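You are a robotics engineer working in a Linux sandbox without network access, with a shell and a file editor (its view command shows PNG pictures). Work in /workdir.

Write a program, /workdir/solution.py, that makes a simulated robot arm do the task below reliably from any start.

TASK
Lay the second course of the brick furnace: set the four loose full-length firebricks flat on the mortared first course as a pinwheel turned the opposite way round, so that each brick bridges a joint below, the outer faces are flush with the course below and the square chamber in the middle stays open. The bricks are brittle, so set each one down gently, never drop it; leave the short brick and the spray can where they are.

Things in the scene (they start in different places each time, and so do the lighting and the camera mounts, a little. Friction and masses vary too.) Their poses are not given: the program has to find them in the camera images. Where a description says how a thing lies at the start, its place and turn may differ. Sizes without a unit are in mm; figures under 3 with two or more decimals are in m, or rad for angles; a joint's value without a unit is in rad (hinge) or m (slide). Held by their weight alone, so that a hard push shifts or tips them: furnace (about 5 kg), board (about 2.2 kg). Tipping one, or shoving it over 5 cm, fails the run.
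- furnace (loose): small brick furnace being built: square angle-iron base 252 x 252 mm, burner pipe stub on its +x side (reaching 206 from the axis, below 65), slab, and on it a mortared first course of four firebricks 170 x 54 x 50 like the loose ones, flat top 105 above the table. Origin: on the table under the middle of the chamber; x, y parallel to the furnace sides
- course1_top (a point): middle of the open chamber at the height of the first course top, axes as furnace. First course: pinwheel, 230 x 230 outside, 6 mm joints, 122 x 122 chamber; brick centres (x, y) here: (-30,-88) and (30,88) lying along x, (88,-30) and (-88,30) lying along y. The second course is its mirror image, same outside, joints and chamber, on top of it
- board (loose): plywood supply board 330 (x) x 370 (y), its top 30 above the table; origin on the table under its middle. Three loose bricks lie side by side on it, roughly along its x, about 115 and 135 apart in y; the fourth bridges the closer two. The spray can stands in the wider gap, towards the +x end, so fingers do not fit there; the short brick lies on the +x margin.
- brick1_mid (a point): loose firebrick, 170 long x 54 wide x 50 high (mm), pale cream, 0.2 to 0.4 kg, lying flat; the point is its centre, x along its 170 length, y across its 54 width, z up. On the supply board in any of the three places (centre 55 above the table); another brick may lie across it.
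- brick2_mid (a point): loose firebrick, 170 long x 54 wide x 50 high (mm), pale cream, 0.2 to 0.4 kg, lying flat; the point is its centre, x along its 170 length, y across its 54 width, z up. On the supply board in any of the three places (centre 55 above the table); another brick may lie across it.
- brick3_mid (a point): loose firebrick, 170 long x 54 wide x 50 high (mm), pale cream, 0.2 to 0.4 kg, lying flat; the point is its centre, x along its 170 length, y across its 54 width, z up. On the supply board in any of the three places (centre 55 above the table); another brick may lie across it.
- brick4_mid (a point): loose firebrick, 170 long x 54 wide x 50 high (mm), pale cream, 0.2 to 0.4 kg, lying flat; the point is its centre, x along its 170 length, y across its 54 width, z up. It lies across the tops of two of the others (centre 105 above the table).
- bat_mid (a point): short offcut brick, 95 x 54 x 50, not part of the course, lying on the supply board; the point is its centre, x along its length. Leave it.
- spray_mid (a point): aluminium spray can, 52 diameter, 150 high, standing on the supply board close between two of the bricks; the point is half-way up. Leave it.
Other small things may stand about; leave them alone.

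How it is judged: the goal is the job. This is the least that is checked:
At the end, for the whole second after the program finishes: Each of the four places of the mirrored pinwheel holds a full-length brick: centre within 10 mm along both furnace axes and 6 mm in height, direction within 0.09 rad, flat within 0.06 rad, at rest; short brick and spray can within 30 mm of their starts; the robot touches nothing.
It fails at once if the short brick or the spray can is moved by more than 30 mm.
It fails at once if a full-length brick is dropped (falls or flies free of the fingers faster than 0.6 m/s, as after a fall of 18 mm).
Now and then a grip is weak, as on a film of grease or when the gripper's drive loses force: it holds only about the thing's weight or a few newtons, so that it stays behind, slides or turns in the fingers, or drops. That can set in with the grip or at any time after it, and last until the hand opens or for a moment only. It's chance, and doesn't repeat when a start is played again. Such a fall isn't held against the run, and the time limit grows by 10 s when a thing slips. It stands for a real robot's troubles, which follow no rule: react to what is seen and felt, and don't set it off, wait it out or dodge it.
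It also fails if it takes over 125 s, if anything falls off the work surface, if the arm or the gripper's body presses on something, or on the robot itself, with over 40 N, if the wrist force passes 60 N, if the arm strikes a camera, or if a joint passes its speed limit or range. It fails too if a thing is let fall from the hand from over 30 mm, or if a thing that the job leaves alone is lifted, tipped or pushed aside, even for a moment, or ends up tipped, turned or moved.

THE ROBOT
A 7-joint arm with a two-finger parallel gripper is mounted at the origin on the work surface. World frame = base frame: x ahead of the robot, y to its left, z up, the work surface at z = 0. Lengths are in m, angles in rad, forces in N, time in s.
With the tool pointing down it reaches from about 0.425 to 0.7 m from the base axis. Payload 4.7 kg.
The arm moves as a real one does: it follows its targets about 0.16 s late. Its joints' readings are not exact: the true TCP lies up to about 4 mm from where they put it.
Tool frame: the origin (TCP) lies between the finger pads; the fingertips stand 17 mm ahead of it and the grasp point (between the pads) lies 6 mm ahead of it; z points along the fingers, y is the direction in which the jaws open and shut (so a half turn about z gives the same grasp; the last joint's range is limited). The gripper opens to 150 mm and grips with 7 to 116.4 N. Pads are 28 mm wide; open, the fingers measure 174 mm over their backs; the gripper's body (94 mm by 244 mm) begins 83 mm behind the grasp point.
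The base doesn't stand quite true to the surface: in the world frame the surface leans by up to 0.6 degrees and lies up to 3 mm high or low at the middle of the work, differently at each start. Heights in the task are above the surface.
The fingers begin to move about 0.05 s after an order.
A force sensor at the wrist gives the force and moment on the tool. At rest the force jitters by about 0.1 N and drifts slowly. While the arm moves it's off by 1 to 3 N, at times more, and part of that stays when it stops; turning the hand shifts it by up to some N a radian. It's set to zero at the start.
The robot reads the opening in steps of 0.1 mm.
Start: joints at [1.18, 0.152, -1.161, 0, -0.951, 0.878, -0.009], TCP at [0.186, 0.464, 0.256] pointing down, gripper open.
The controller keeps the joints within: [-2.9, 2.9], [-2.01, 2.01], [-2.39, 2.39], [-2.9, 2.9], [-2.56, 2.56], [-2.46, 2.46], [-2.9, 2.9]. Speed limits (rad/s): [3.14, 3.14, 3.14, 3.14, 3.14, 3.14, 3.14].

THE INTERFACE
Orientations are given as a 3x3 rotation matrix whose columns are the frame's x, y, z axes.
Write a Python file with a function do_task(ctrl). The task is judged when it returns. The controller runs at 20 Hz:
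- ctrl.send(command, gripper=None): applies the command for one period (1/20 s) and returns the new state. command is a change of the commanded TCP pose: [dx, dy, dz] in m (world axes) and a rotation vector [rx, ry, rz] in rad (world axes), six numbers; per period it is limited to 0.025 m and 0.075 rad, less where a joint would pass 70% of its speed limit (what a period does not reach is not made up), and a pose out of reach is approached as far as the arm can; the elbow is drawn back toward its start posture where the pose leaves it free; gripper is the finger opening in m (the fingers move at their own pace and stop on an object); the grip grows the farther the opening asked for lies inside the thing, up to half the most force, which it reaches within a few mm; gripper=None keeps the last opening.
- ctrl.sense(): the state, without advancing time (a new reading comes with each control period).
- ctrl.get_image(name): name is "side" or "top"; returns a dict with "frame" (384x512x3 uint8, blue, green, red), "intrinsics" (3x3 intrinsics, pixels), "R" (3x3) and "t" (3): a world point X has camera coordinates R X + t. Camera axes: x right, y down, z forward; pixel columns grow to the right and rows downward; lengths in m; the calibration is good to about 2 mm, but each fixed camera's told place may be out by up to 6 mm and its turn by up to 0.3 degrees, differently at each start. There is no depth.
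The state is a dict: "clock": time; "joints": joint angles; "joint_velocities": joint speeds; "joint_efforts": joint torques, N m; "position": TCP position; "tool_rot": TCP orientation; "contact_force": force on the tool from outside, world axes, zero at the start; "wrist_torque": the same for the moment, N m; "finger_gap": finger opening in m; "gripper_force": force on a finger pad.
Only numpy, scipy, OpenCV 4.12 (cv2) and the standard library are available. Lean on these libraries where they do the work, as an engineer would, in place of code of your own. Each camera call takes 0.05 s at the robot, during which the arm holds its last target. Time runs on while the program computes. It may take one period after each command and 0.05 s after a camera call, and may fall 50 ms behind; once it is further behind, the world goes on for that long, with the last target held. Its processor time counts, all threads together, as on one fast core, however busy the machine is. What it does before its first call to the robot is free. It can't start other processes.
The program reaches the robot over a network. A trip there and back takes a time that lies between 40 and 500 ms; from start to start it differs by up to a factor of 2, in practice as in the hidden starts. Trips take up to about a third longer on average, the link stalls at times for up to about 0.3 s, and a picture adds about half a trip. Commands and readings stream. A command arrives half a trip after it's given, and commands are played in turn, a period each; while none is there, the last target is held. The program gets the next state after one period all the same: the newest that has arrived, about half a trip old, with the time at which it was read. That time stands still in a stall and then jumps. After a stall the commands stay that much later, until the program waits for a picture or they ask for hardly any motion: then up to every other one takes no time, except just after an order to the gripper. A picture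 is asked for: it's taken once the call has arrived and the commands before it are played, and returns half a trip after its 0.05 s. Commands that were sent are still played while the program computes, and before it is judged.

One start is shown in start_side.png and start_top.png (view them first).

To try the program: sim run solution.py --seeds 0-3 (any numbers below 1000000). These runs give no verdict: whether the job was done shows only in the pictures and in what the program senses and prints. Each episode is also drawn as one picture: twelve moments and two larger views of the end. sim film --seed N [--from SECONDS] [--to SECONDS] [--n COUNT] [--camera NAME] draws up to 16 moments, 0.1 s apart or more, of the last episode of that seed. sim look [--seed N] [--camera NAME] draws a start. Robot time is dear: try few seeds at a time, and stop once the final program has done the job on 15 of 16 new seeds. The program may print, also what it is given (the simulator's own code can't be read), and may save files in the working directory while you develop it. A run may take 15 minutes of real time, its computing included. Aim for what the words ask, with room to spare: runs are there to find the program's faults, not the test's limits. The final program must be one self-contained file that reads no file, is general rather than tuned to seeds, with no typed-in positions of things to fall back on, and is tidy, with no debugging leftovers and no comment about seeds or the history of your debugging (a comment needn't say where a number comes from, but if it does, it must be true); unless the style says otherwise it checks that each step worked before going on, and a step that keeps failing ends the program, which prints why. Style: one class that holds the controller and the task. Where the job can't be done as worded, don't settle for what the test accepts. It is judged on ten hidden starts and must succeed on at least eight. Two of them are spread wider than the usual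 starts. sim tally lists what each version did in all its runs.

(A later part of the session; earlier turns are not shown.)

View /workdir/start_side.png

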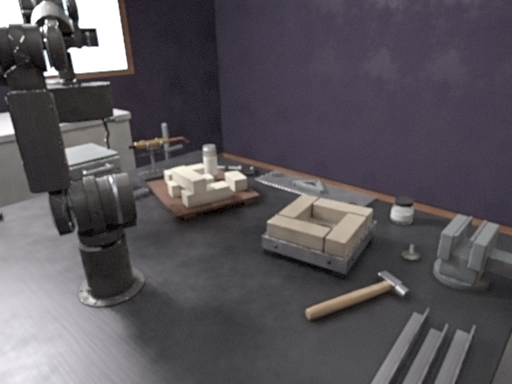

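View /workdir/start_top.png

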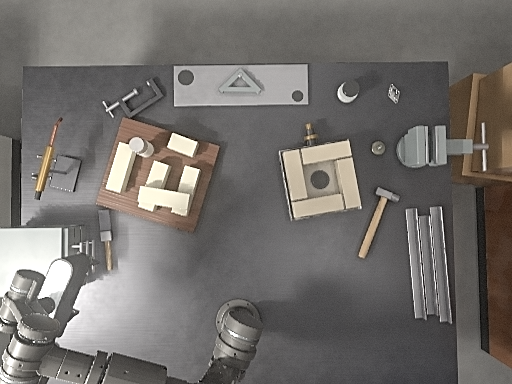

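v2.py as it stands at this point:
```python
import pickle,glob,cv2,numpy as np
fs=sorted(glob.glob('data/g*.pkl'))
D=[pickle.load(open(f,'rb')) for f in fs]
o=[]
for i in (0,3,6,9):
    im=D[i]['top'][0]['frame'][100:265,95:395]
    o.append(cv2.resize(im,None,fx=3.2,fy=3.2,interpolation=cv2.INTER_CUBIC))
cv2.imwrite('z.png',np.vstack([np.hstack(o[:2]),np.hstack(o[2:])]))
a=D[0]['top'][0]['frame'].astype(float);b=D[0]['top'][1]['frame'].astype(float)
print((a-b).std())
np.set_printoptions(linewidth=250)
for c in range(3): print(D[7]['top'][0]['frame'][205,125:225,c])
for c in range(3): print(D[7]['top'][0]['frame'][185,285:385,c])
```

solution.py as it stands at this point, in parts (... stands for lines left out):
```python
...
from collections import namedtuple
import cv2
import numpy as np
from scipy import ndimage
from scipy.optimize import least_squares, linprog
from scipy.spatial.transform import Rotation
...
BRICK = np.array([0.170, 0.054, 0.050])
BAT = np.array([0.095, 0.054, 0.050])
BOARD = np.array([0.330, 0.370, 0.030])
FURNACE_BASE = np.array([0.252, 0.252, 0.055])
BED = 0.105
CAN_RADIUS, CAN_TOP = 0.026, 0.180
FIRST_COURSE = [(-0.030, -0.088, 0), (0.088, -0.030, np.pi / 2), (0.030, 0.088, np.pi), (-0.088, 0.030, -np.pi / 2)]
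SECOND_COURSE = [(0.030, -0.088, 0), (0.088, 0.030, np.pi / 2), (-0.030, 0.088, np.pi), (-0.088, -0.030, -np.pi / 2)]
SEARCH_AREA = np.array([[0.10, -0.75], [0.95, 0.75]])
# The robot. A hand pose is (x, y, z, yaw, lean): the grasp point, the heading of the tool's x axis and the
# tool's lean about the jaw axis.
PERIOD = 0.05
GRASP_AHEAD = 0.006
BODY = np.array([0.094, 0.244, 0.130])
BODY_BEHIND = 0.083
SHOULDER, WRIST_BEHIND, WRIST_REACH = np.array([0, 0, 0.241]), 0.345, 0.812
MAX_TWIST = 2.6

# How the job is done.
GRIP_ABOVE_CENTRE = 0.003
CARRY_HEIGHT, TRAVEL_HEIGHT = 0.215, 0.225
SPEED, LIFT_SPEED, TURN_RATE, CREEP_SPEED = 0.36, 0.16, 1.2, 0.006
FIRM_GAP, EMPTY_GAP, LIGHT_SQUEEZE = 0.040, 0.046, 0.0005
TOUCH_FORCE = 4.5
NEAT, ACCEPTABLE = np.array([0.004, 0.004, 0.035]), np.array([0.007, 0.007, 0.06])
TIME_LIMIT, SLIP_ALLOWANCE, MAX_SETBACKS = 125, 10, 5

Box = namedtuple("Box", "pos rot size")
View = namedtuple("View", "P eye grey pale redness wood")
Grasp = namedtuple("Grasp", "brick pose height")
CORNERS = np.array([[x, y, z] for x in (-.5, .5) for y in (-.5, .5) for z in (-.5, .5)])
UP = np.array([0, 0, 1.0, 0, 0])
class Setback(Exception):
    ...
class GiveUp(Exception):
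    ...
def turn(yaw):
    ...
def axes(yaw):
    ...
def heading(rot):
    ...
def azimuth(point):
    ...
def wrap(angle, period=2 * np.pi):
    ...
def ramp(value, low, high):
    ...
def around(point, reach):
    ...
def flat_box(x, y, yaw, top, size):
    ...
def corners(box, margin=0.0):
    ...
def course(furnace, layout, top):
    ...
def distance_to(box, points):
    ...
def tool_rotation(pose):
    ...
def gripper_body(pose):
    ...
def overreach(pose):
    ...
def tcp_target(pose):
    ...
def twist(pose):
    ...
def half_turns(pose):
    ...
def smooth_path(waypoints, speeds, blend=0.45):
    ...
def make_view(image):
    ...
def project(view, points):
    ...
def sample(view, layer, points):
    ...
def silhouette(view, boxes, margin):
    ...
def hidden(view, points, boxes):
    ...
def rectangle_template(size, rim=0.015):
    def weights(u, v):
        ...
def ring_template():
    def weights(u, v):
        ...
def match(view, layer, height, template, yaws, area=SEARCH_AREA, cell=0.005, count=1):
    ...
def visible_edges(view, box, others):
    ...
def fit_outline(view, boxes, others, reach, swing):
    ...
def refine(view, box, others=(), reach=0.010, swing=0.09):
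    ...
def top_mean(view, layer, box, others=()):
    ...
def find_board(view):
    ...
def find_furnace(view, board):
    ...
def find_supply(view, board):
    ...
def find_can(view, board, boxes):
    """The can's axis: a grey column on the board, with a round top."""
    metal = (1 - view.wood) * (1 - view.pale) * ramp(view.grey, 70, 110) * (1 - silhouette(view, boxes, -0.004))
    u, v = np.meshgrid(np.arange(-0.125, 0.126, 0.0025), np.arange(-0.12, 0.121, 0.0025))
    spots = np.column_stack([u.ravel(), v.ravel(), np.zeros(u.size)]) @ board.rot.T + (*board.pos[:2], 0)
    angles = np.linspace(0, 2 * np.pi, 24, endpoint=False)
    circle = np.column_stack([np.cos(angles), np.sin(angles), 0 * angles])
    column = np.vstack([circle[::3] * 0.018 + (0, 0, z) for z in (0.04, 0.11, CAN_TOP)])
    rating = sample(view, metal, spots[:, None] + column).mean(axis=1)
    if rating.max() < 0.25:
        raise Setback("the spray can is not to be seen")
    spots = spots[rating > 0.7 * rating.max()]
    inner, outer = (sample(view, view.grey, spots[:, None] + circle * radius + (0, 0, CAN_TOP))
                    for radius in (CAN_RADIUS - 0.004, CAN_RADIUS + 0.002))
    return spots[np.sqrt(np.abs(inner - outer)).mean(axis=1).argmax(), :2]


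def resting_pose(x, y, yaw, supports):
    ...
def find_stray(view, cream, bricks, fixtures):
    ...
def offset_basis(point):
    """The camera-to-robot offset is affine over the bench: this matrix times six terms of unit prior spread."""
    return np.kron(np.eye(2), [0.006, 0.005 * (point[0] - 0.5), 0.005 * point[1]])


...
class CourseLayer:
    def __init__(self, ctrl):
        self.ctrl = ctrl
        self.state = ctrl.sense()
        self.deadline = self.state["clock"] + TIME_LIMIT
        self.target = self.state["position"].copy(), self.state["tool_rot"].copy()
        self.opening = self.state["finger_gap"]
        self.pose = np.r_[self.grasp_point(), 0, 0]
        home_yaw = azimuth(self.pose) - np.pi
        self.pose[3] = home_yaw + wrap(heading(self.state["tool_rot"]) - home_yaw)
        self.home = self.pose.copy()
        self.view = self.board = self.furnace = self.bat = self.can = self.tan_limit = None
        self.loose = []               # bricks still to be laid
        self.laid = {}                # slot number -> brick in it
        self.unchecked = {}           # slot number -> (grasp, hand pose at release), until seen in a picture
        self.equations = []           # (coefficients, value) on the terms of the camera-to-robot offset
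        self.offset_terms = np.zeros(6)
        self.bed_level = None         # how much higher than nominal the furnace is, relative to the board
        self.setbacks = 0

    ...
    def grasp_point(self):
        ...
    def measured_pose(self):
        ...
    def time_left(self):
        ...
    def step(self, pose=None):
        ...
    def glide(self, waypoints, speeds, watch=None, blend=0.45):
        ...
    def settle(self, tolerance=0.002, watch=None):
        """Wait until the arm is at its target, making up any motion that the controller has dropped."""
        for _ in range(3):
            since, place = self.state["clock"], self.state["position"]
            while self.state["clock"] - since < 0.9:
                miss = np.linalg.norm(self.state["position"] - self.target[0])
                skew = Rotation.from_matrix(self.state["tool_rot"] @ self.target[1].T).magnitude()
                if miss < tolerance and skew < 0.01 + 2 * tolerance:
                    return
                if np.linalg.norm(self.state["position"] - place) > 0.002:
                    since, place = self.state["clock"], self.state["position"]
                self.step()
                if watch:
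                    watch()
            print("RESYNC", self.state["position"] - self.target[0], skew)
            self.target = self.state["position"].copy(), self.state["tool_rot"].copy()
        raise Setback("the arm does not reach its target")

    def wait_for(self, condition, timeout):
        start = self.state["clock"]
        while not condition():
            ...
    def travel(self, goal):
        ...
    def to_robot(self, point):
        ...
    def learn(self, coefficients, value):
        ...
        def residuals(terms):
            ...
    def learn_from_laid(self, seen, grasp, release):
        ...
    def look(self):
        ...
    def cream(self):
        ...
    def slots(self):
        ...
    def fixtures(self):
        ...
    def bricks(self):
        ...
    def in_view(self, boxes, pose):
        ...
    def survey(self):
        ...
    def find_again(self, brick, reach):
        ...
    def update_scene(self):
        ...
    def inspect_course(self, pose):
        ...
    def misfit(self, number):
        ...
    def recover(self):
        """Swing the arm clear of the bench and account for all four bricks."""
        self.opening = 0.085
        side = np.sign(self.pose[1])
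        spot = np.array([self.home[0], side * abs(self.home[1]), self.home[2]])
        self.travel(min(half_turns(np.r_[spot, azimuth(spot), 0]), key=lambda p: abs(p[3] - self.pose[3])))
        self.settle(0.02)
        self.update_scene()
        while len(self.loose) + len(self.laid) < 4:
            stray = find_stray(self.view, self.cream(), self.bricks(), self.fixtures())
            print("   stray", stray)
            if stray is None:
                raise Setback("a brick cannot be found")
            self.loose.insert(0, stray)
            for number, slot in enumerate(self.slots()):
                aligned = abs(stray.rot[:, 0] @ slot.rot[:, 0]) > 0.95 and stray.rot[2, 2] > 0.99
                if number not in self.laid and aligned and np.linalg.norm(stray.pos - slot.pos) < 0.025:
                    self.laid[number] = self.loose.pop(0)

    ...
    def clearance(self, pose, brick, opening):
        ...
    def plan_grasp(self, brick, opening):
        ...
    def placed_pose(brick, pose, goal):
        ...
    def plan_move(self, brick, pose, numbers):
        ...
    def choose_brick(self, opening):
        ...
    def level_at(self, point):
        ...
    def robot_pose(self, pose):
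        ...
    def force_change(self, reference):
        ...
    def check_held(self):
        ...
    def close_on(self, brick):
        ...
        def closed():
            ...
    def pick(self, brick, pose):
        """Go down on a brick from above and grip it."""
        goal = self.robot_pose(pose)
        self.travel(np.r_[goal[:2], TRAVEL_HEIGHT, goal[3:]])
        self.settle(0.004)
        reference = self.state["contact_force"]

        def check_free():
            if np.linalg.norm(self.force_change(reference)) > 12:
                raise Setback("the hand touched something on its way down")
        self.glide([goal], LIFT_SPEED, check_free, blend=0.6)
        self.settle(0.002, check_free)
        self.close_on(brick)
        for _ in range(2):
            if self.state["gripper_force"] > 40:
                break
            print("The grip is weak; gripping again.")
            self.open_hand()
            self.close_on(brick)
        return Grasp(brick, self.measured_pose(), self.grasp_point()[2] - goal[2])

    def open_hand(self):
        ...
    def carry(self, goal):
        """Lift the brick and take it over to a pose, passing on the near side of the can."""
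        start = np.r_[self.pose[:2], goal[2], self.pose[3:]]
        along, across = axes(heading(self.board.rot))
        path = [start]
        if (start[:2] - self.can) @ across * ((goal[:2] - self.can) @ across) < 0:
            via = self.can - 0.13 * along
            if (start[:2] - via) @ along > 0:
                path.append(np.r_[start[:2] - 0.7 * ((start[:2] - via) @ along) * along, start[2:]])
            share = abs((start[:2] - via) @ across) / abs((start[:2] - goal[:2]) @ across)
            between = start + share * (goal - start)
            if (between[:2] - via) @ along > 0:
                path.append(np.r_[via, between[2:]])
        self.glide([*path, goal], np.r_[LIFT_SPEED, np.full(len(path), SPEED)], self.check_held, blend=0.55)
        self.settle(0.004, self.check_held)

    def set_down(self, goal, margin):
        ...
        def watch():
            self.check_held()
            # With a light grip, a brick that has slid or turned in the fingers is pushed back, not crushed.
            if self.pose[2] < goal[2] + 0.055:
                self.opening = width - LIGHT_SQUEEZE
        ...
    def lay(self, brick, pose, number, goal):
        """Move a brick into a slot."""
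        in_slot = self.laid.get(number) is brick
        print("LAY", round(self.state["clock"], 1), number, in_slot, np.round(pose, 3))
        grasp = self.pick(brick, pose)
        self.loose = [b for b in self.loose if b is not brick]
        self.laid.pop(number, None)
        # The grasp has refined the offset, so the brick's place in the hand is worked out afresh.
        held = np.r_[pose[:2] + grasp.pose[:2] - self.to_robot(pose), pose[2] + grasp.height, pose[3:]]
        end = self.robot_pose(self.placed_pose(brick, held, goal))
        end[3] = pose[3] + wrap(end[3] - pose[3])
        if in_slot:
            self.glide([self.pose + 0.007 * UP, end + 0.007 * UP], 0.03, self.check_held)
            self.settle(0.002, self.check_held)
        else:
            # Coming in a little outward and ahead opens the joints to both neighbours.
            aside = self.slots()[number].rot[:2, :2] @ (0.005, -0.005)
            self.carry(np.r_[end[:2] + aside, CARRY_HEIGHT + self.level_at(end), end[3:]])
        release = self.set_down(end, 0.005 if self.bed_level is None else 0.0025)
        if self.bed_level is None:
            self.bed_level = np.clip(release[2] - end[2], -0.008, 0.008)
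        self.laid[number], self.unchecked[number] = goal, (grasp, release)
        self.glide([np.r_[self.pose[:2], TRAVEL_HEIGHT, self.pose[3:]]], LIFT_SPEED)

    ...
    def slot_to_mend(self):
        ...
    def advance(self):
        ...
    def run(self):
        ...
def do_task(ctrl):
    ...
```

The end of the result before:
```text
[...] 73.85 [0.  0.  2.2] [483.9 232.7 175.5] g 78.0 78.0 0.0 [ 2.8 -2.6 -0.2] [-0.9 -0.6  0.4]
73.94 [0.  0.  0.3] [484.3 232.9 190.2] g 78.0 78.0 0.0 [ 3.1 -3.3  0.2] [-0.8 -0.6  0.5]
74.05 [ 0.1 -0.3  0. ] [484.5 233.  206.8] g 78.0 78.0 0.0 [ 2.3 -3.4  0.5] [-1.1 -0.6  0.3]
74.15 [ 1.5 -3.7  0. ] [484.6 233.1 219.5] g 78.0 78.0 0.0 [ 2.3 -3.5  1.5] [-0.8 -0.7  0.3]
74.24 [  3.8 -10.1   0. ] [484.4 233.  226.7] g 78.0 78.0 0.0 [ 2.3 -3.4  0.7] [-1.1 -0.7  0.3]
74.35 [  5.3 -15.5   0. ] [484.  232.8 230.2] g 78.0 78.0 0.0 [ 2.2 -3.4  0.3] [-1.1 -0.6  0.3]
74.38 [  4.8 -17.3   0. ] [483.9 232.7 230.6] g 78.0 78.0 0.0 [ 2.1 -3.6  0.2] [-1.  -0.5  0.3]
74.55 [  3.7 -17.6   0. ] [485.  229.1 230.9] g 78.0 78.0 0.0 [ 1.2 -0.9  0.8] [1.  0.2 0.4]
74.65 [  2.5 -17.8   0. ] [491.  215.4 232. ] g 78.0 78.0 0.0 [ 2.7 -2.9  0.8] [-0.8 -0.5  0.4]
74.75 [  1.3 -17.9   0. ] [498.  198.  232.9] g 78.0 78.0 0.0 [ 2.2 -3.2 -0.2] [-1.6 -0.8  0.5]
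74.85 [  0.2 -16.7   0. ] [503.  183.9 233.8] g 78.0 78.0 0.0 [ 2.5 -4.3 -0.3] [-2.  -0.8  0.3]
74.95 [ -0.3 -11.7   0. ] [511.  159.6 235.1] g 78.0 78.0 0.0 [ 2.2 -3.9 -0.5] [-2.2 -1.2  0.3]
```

```bash
cd /workdir; cat > ed.py <<'E'
def edit(*pairs,f='solution.py'):
    s=open(f).read()
    for a,b in pairs:
        assert s.count(a)==1,(s.count(a),a)
        s=s.replace(a,b)
    open(f,'w').write(s)
E
python3 - <<'E'
from ed import edit
edit(("""    metal = (1 - view.wood) * (1 - view.pale) * ramp(view.grey, 70, 110) * (1 - silhouette(view, boxes, -0.004))
""","""    metal = (1 - view.wood) * ramp(view.grey, 70, 110) * silhouette(view, [board], 0)
    metal *= 1 - silhouette(view, boxes, 0.003) * (0.5 + 0.5 * view.pale)
"""),
("rating.max() < 0.25","rating.max() < 0.35"),
("rating > 0.7 * rating.max()","rating > 0.8 * rating.max()"),
("0.040, 0.046, 0.0005","0.040, 0.046, 0.00015"),
("CARRY_HEIGHT, TRAVEL_HEIGHT = 0.215, 0.225","CARRY_HEIGHT, TRAVEL_HEIGHT = 0.220, 0.225"),
("0.005 * (point[0] - 0.5), 0.005 * point[1]","0.007 * (point[0] - 0.5), 0.007 * point[1]"),
("MAX_TWIST = 2.6\n","MAX_TWIST = 2.6\nSTART_TCP = np.array([0.186, 0.464, 0.256])\n"),
("""        self.target = self.state["position"].copy(), self.state["tool_rot"].copy()
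        self.opening = self.state["finger_gap"]
        self.pose = np.r_[self.grasp_point(), 0, 0]
        home_yaw = azimuth(self.pose) - np.pi
        self.pose[3] = home_yaw + wrap(heading(self.state["tool_rot"]) - home_yaw)
        self.home = self.pose.copy()
""","""        self.opening = self.state["finger_gap"]
        self.pose = np.r_[START_TCP - (0, 0, GRASP_AHEAD), heading(self.state["tool_rot"]), 0]
        self.target = tcp_target(self.pose)
"""),
("""        side = np.sign(self.pose[1])
        spot = np.array([self.home[0], side * abs(self.home[1]), self.home[2]])
""","""        spot = START_TCP * (1, np.copysign(1, self.pose[1]), 1)
"""),
("""        self.settle(0.004)
        reference""","""        self.settle(0.008)
        reference"""),
("""        start = np.r_[self.pose[:2], goal[2], self.pose[3:]]
        along, across = axes(heading(self.board.rot))
        path = [start]
""","""        along, across = axes(heading(self.board.rot))
        away = self.pose[:2] - self.can
        veer = 0.012 * np.sign(away @ across) * across * (np.linalg.norm(away) < 0.15)
        start = np.r_[self.pose[:2] + veer, goal[2], self.pose[3:]]
        path = [self.pose + 0.008 * UP, np.r_[start[:2], self.pose[2] + 0.06, start[3:]], start]
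"""),
("""        self.glide([*path, goal], np.r_[LIFT_SPEED, np.full(len(path), SPEED)], self.check_held, blend=0.55)
""","""        speeds = np.r_[0.03, LIFT_SPEED, LIFT_SPEED, np.full(len(path) - 2, SPEED)]
        self.glide([*path, goal], speeds, self.check_held, blend=0.55)
"""),
("if self.pose[2] < goal[2] + 0.055:","if self.pose[2] < goal[2] + 0.012:"),
("0.005 if self.bed_level is None else 0.0025","0.005 if self.bed_level is None else 0.0015"),
)
E
cat > tv2.py <<'E'
import pickle,glob,cv2,numpy as np,time,sys
from solution import *
np.set_printoptions(precision=3,suppress=True,linewidth=200)
D=[pickle.load(open(f,'rb'))['top'][0] for f in sorted(glob.glob('data/g*.pkl'))]
if len(sys.argv)>1:
    import subprocess,os,shutil
    ims=[]
    for k in range(int(sys.argv[1]),int(sys.argv[2])):
        f=f'data/look{k}.png'
        if not os.path.exists(f): shutil.move(subprocess.run(f'sim look --seed {k} --camera top',shell=True,capture_output=True,text=True).stdout.split()[-1],f)
        ims.append(dict(D[0],frame=cv2.imread(f)))
    D=ims
def draw(im,view,b,S,col):
    p=np.round(((project(view,corners(b))+.5)*S-.5)*16).astype(np.int32)
    cv2.polylines(im,[p[[1,3,7,5]]],True,col,1,cv2.LINE_AA,4)
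o=[]
for i,d in enumerate(D):
  v=make_view(d)
  try: bd=find_board(v);f=find_furnace(v,bd);br,bat=find_supply(v,bd);can=find_can(v,bd,br+[bat])
  except Setback as e: print(i,e);cv2.imwrite('bad.png',d['frame']);continue
  L=CourseLayer.__new__(CourseLayer);L.board,L.furnace,L.loose,L.bat,L.can,L.laid=bd,f,br,bat,can,{}
  g=[L.plan_grasp(br[0],.096)];L.loose=br[1:];g+=[L.plan_grasp(b,.082) for b in br[1:]]
  gap=min(distance_to(b,np.r_[can,.06])-CAN_RADIUS for b in br[1:])
  print(i,f,'r%.2f'%np.hypot(*f[:2]),bd.pos[:2],'%.2f'%heading(bd.rot),((can-bd.pos[:2])@bd.rot[:2,:2]*1000).round(),'gap %.0f'%(gap*1000),['%.0f/%.2f/%.0f'%((p[:3]-b.pos)@b.rot[:,0]*1000,p[4],r*1000) for (p,r),b in zip(g,br)],np.array([np.mean([top_mean(v,v.redness,b) for b in G]) for G in (br,course(f,FIRST_COURSE,BED))]))
  S=2;im=cv2.resize(d['frame'],None,fx=S,fy=S,interpolation=cv2.INTER_CUBIC)
  for b in br+[bat,bd]+course(f,FIRST_COURSE,BED):draw(im,v,b,S,(255,0,0))
  p=project(v,np.array([*can,.18]));cv2.circle(im,tuple(((p+.5)*S).astype(int)),int(.026/1.25*385*S),(0,0,255))
  for c,w in((bd.pos,135),(np.array([*f[:2],.1]),100)):
    p=(project(v,c)*S).astype(int);o.append(im[p[1]-130:p[1]+130,p[0]-w:p[0]+w])
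n=len(o)//8*8
cv2.imwrite('z.png',np.vstack([np.hstack(o[i:i+8]) for i in range(0,n,8)][:7]))
E
python3 tv2.py; python3 tv2.py 100 156
```

View /workdir/z.png

```text
0 [ 0.425 -0.183  0.356] r0.46 [0.484 0.29 ] 0.31 [68. 55.] gap 18 ['-0/-0.00/13', '0/-0.20/0', '0/-0.00/13', '0/-0.10/4'] [0.038 0.072]
1 [ 0.496  0.327 -0.391] r0.59 [ 0.588 -0.262] 0.21 [68. 53.] gap 21 ['0/-0.00/18', '0/-0.00/9', '0/-0.00/13', '0/-0.00/13'] [0.034 0.06 ]
2 [ 0.579  0.222 -0.326] r0.62 [ 0.556 -0.19 ] -0.21 [60. 53.] gap 16 ['0/-0.00/14', '-0/-0.05/0', '0/-0.10/2', '0/-0.00/13'] [0.03  0.057]
3 [ 0.61   0.283 -0.23 ] r0.67 [ 0.572 -0.182] 0.21 [65. 58.] gap 17 ['-0/-0.00/17', '-0/-0.20/1', '0/-0.00/8', '0/-0.00/13'] [0.015 0.04 ]
4 [ 0.55   0.318 -0.342] r0.63 [ 0.508 -0.182] -0.42 [68. 60.] gap 12 ['-0/-0.00/15', '-25/-0.25/0', '0/-0.05/3', '0/-0.00/13'] [0.025 0.05 ]
5 [0.483 0.226 0.2  ] r0.53 [ 0.492 -0.222] 0.00 [50. 55.] gap 10 ['0/-0.00/15', '0/-0.00/7', '0/-0.20/4', '0/-0.00/13'] [0.025 0.052]
6 [ 0.486  0.206 -0.097] r0.53 [ 0.596 -0.19 ] 0.05 [73. 53.] gap 16 ['0/-0.00/19', '0/-0.00/13', '0/-0.15/2', '0/-0.00/13'] [0.015 0.044]
7 [ 0.518 -0.318 -0.221] r0.61 [0.476 0.226] 0.00 [63. 60.] gap 16 ['-0/-0.00/16', '0/-0.00/13', '0/-0.00/7', '0/-0.10/0'] [0.026 0.066]
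8 [0.505 0.195 0.225] r0.54 [ 0.564 -0.342] -0.05 [68. 55.] gap 21 ['0/-0.00/17', '0/-0.00/5', '0/-0.00/7', '0/-0.00/13'] [0.047 0.074]
9 [ 0.537 -0.322  0.218] r0.63 [0.532 0.266] -0.05 [68. 68.] gap 17 ['-0/-0.00/13', '0/-0.00/13', '0/-0.15/4', '0/-0.15/2'] [0.028 0.065]
10 [ 0.526  0.204 -0.287] r0.56 [ 0.564 -0.318] -0.05 [53. 58.] gap 9 ['0/-0.00/15', '0/-0.10/1', '0/-0.15/4', '0/-0.00/13'] [0.04  0.067]
11 [ 0.456  0.122 -0.377] r0.47 [ 0.524 -0.31 ] -0.16 [60. 58.] gap 18 ['0/-0.00/16', '0/-0.00/4', '0/-0.00/13', '0/-0.00/13'] [0.023 0.052]
0 [ 0.575  0.296 -0.363] r0.65 [ 0.524 -0.23 ] 0.37 [58. 55.] gap 11 ['0/-0.00/17', '-0/-0.05/4', '0/-0.00/0', '0/-0.00/13'] [0.041 0.07 ]
1 [ 0.553 -0.229  0.042] r0.60 [0.556 0.218] -0.10 [58. 65.] gap 15 ['-0/-0.00/16', '0/-0.00/13', '0/-0.00/13', '0/-0.00/6'] [0.036 0.076]
2 [ 0.577  0.281 -0.164] r0.64 [ 0.484 -0.182] -0.21 [65. 63.] gap 11 ['-0/-0.00/18', '-0/-0.00/13', '0/-0.00/10', '0/-0.00/13'] [0.043 0.069]
3 [ 0.5   -0.181 -0.278] r0.53 [0.5   0.314] -0.16 [70. 65.] gap 22 ['0/-0.00/16', '0/-0.00/13', '0/-0.00/11', '0/-0.15/4'] [0.012 0.063]
4 [ 0.562  0.327 -0.319] r0.65 [ 0.604 -0.11 ] -0.10 [75. 58.] gap 18 ['-0/-0.00/19', '0/-0.00/13', '0/-0.00/4', '0/-0.00/13'] [0.036 0.06 ]
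5 [ 0.46   0.2   -0.025] r0.50 [ 0.42 -0.31] -0.42 [63. 65.] gap 22 ['0/-0.00/16', '0/-0.30/2', '0/-0.00/13', '0/-0.00/13'] [0.035 0.063]
6 [0.578 0.318 0.227] r0.66 [ 0.564 -0.334] -0.10 [80. 55.] gap 17 ['0/-0.00/13', '0/-0.00/13', '0/-0.00/11', '0/-0.00/13'] [0.026 0.049]
7 [0.499 0.171 0.167] r0.53 [ 0.5   -0.262] 0.10 [50. 58.] gap 13 ['0/-0.00/15', '0/-0.20/2', '0/-0.00/10', '0/-0.00/13'] [0.033 0.063]
8 [ 0.471  0.219 -0.164] r0.52 [ 0.46  -0.294] -0.10 [80. 63.] gap 29 ['0/-0.00/17', '0/-0.00/13', '0/-0.00/13', '0/-0.00/13'] [0.04  0.067]
9 [ 0.464 -0.294 -0.314] r0.55 [0.548 0.25 ] 0.42 [68. 55.] gap 19 ['-0/-0.00/16', '-0/-0.00/13', '0/-0.00/13', '0/-0.00/13'] [0.036 0.072]
10 [ 0.572 -0.265 -0.015] r0.63 [0.58  0.234] 0.00 [55. 58.] gap 11 ['-0/-0.00/18', '0/-0.00/13', '0/-0.05/2', '0/-0.05/2'] [0.013 0.058]
11 [0.574 0.294 0.124] r0.65 [ 0.548 -0.27 ] -0.05 [75. 55.] gap 21 ['0/-0.00/14', '0/-0.00/13', '0/-0.00/13', '0/-0.00/13'] [0.031 0.058]
12 [ 0.488  0.27  -0.416] r0.56 [ 0.476 -0.15 ] 0.00 [75. 55.] gap 17 ['-0/-0.00/18', '-0/-0.05/2', '0/-0.05/1', '0/-0.00/13'] [0.035 0.062]
13 [0.479 0.192 0.065] r0.52 [ 0.452 -0.326] -0.73 [75. 55.] gap 22 ['0/-0.00/13', '-0/-0.25/3', '0/-0.00/13', '0/-0.00/13'] [0.016 0.043]
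14 [0.555 0.237 0.016] r0.60 [ 0.468 -0.31 ] -0.31 [48. 55.] gap 19 ['0/-0.00/16', '0/-0.05/3', '0/-0.05/1', '0/-0.00/13'] [0.028 0.055]
15 [ 0.477 -0.335  0.255] r0.58 [0.548 0.122] -0.47 [55. 65.] gap 19 ['-0/-0.00/15', '-0/-0.00/13', '0/-0.20/4', '0/-0.00/13'] [0.034 0.069]
16 [0.456 0.359 0.377] r0.58 [ 0.596 -0.15 ] 0.21 [80. 55.] gap 16 ['-0/-0.00/13', '-0/-0.00/13', '0/-0.00/7', '0/-0.00/13'] [0.027 0.053]
17 [ 0.514  0.144 -0.127] r0.53 [ 0.508 -0.294] -0.42 [60. 55.] gap 5 ['0/-0.00/18', '0/-0.00/13', '0/-0.10/1', '0/-0.00/13'] [0.035 0.065]
18 [ 0.438 -0.228  0.274] r0.49 [0.564 0.218] -0.21 [55. 60.] gap 11 ['-0/-0.00/15', '0/-0.00/13', '0/-0.20/2', '0/-0.00/13'] [0.017 0.059]
19 [ 0.612  0.342 -0.299] r0.70 [ 0.556 -0.246] -0.52 [48. 60.] gap 19 ['0/-0.00/15', '-5/-0.35/1', '0/-0.15/1', '0/-0.00/13'] [0.024 0.053]
20 [0.49  0.212 0.115] r0.53 [ 0.604 -0.286] -0.10 [50. 53.] gap 14 ['0/-0.00/16', '0/-0.00/11', '0/-0.00/6', '0/-0.00/13'] [0.026 0.052]
21 [0.508 0.26  0.057] r0.57 [ 0.468 -0.19 ] -0.52 [75. 55.] gap 12 ['0/-0.00/18', '0/-0.00/3', '0/-0.00/13', '0/-0.00/13'] [0.025 0.052]
22 [ 0.63   0.307 -0.235] r0.70 [ 0.58  -0.126] 0.21 [78. 53.] gap 26 ['-0/-0.00/14', '0/-0.00/13', '0/-0.00/11', '0/-0.00/13'] [0.033 0.058]
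23 [ 0.426 -0.213 -0.278] r0.48 [0.588 0.202] -0.26 [80. 60.] gap 24 ['-0/-0.00/15', '-0/-0.00/13', '0/-0.00/13', '0/-0.00/13'] [0.018 0.064]
24 [ 0.547 -0.144  0.184] r0.57 [0.468 0.226] 0.47 [60. 65.] gap 11 ['-0/-0.00/17', '0/-0.15/1', '-0/-0.00/13', '0/-0.00/9'] [0.028 0.062]
25 [ 0.559  0.233 -0.247] r0.61 [ 0.516 -0.222] 0.42 [80. 58.] gap 22 ['0/-0.00/13', '0/-0.00/13', '0/-0.00/8', '0/-0.00/13'] [0.021 0.046]
26 [0.519 0.187 0.374] r0.55 [ 0.564 -0.278] 0.00 [78. 58.] gap 17 ['0/-0.00/15', '0/-0.15/1', '0/-0.00/13', '0/-0.00/13'] [0.026 0.055]
27 [0.494 0.274 0.299] r0.56 [ 0.556 -0.286] -0.05 [63. 55.] gap 5 ['0/-0.00/13', '0/-0.00/7', '0/-0.00/8', '0/-0.00/13'] [0.029 0.056]
28 [ 0.635 -0.27  -0.099] r0.69 [0.476 0.162] 0.47 [73. 65.] gap 17 ['-0/-0.00/13', '-0/-0.00/13', '-0/-0.00/13', '0/-0.00/2'] [0.024 0.061]
29 [ 0.497 -0.313  0.317] r0.59 [0.46 0.09] 0.16 [60. 60.] gap 16 ['-0/-0.00/17', '0/-0.00/13', '0/-0.05/0', '0/-0.00/13'] [0.031 0.071]
30 [ 0.435 -0.152 -0.112] r0.46 [0.484 0.242] 0.26 [60. 63.] gap 14 ['-0/-0.00/16', '-0/-0.00/13', '0/-0.00/11', '0/-0.15/4'] [0.031 0.066]
31 [ 0.514  0.187 -0.314] r0.55 [ 0.516 -0.206] -0.37 [53. 63.] gap 16 ['0/-0.00/16', '-0/-0.00/8', '0/-0.00/12', '0/-0.00/13'] [0.029 0.057]
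32 [ 0.56  -0.238  0.31 ] r0.61 [0.436 0.266] 0.16 [88. 63.] gap 15 ['-0/-0.00/16', '0/-0.00/13', '0/-0.00/6', '0/-0.00/13'] [0.014 0.065]
33 [0.491 0.222 0.042] r0.54 [ 0.452 -0.246] -0.05 [68. 65.] gap 18 ['0/-0.00/16', '0/-0.00/13', '0/-0.00/11', '0/-0.00/13'] [0.029 0.056]
34 [0.513 0.27  0.217] r0.58 [ 0.508 -0.118] 0.37 [80. 50.] gap 15 ['-0/-0.00/18', '-0/-0.00/13', '0/-0.00/2', '0/-0.00/13'] [0.039 0.064]
35 [0.478 0.164 0.377] r0.50 [ 0.524 -0.23 ] 0.00 [78. 53.] gap 11 ['0/-0.00/16', '0/-0.00/13', '0/-0.00/7', '0/-0.00/13'] [0.052 0.081]
36 [ 0.496  0.147 -0.11 ] r0.52 [ 0.5   -0.318] -0.63 [60. 55.] gap 10 ['0/-0.00/18', '-0/-0.00/13', '0/-0.00/6', '0/-0.00/13'] [0.033 0.061]
37 [0.62  0.258 0.094] r0.67 [ 0.46  -0.198] -0.10 [55. 55.] gap 13 ['0/-0.00/15', '0/-0.00/3', '0/-0.05/3', '0/-0.00/13'] [0.021 0.043]
38 [0.508 0.293 0.347] r0.59 [ 0.62  -0.094] 0.10 [55. 53.] gap 16 ['-0/-0.00/15', '-0/-0.05/3', '0/-0.00/4', '0/-0.00/13'] [0.017 0.042]
39 [ 0.519 -0.243  0.158] r0.57 [0.564 0.234] 0.37 [78. 53.] gap 12 ['-0/-0.00/16', '-0/-0.00/13', '0/-0.00/11', '-20/-0.35/1'] [0.018 0.06 ]
40 [ 0.492 -0.198  0.225] r0.53 [0.516 0.354] 0.16 [60. 63.] gap 23 ['0/-0.00/17', '0/-0.00/13', '0/-0.10/3', '0/-0.00/8'] [0.002 0.045]
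41 [ 0.588 -0.339 -0.276] r0.68 [0.5  0.17] -0.10 [48. 63.] gap 15 ['-0/-0.00/14', '-0/-0.00/13', '0/-0.25/2', '0/-0.00/8'] [0.019 0.056]
42 [ 0.503 -0.284  0.358] r0.58 [0.596 0.25 ] 0.21 [73. 60.] gap 12 ['-0/-0.00/16', '0/-0.00/13', '0/-0.00/13', '0/-0.00/10'] [0.03  0.078]
43 [0.47  0.137 0.124] r0.49 [ 0.46 -0.27] 0.00 [70. 58.] gap 13 ['0/-0.00/14', '0/-0.00/13', '0/-0.00/5', '0/-0.00/13'] [0.023 0.053]
44 not all loose bricks are to be seen
45 [ 0.623  0.303 -0.244] r0.69 [ 0.516 -0.174] 0.42 [63. 55.] gap 21 ['0/-0.00/14', '-0/-0.00/8', '0/-0.15/3', '0/-0.00/13'] [0.039 0.062]
46 [ 0.418 -0.316 -0.347] r0.52 [0.516 0.266] 0.16 [75. 55.] gap 19 ['-0/-0.00/14', '0/-0.00/13', '0/-0.00/13', '-25/-0.35/3'] [0.028 0.067]
47 not all loose bricks are to be seen
48 [ 0.548 -0.287  0.142] r0.62 [0.556 0.154] -0.26 [63. 68.] gap 18 ['-0/-0.00/16', '0/-0.00/13', '-0/-0.00/13', '0/-0.00/13'] [0.027 0.068]
49 [0.604 0.222 0.15 ] r0.64 [ 0.492 -0.214] 0.16 [55. 58.] gap 12 ['0/-0.00/15', '0/-0.25/2', '0/-0.15/3', '0/-0.00/13'] [0.018 0.045]
50 [ 0.536  0.323 -0.167] r0.63 [ 0.5  -0.11] -0.47 [70. 58.] gap 13 ['-0/-0.00/16', '-0/-0.00/13', '-0/-0.00/4', '0/-0.00/13'] [0.039 0.066]
51 [0.499 0.31  0.23 ] r0.59 [ 0.524 -0.134] 0.10 [53. 53.] gap 9 ['-0/-0.00/17', '-20/-0.35/2', '0/-0.15/4', '0/-0.00/13'] [0.026 0.054]
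52 [ 0.594 -0.136  0.382] r0.61 [0.596 0.29 ] 0.05 [63. 63.] gap 9 ['-0/-0.00/19', '0/-0.00/13', '0/-0.05/0', '0/-0.05/1'] [0.015 0.059]
53 [ 0.603 -0.17   0.107] r0.63 [0.532 0.258] 0.10 [60. 58.] gap 14 ['-0/-0.00/16', '0/-0.00/13', '0/-0.15/2', '0/-0.15/4'] [0.032 0.066]
54 [ 0.574  0.26  -0.274] r0.63 [ 0.436 -0.254] -0.10 [70. 55.] gap 19 ['0/-0.00/19', '0/-0.00/13', '0/-0.00/13', '0/-0.00/13'] [0.035 0.061]
55 [0.512 0.338 0.092] r0.61 [ 0.476 -0.238] 0.21 [60. 55.] gap 21 ['0/-0.00/17', '-30/-0.35/1', '0/-0.00/13', '0/-0.00/13'] [0.028 0.051]
```

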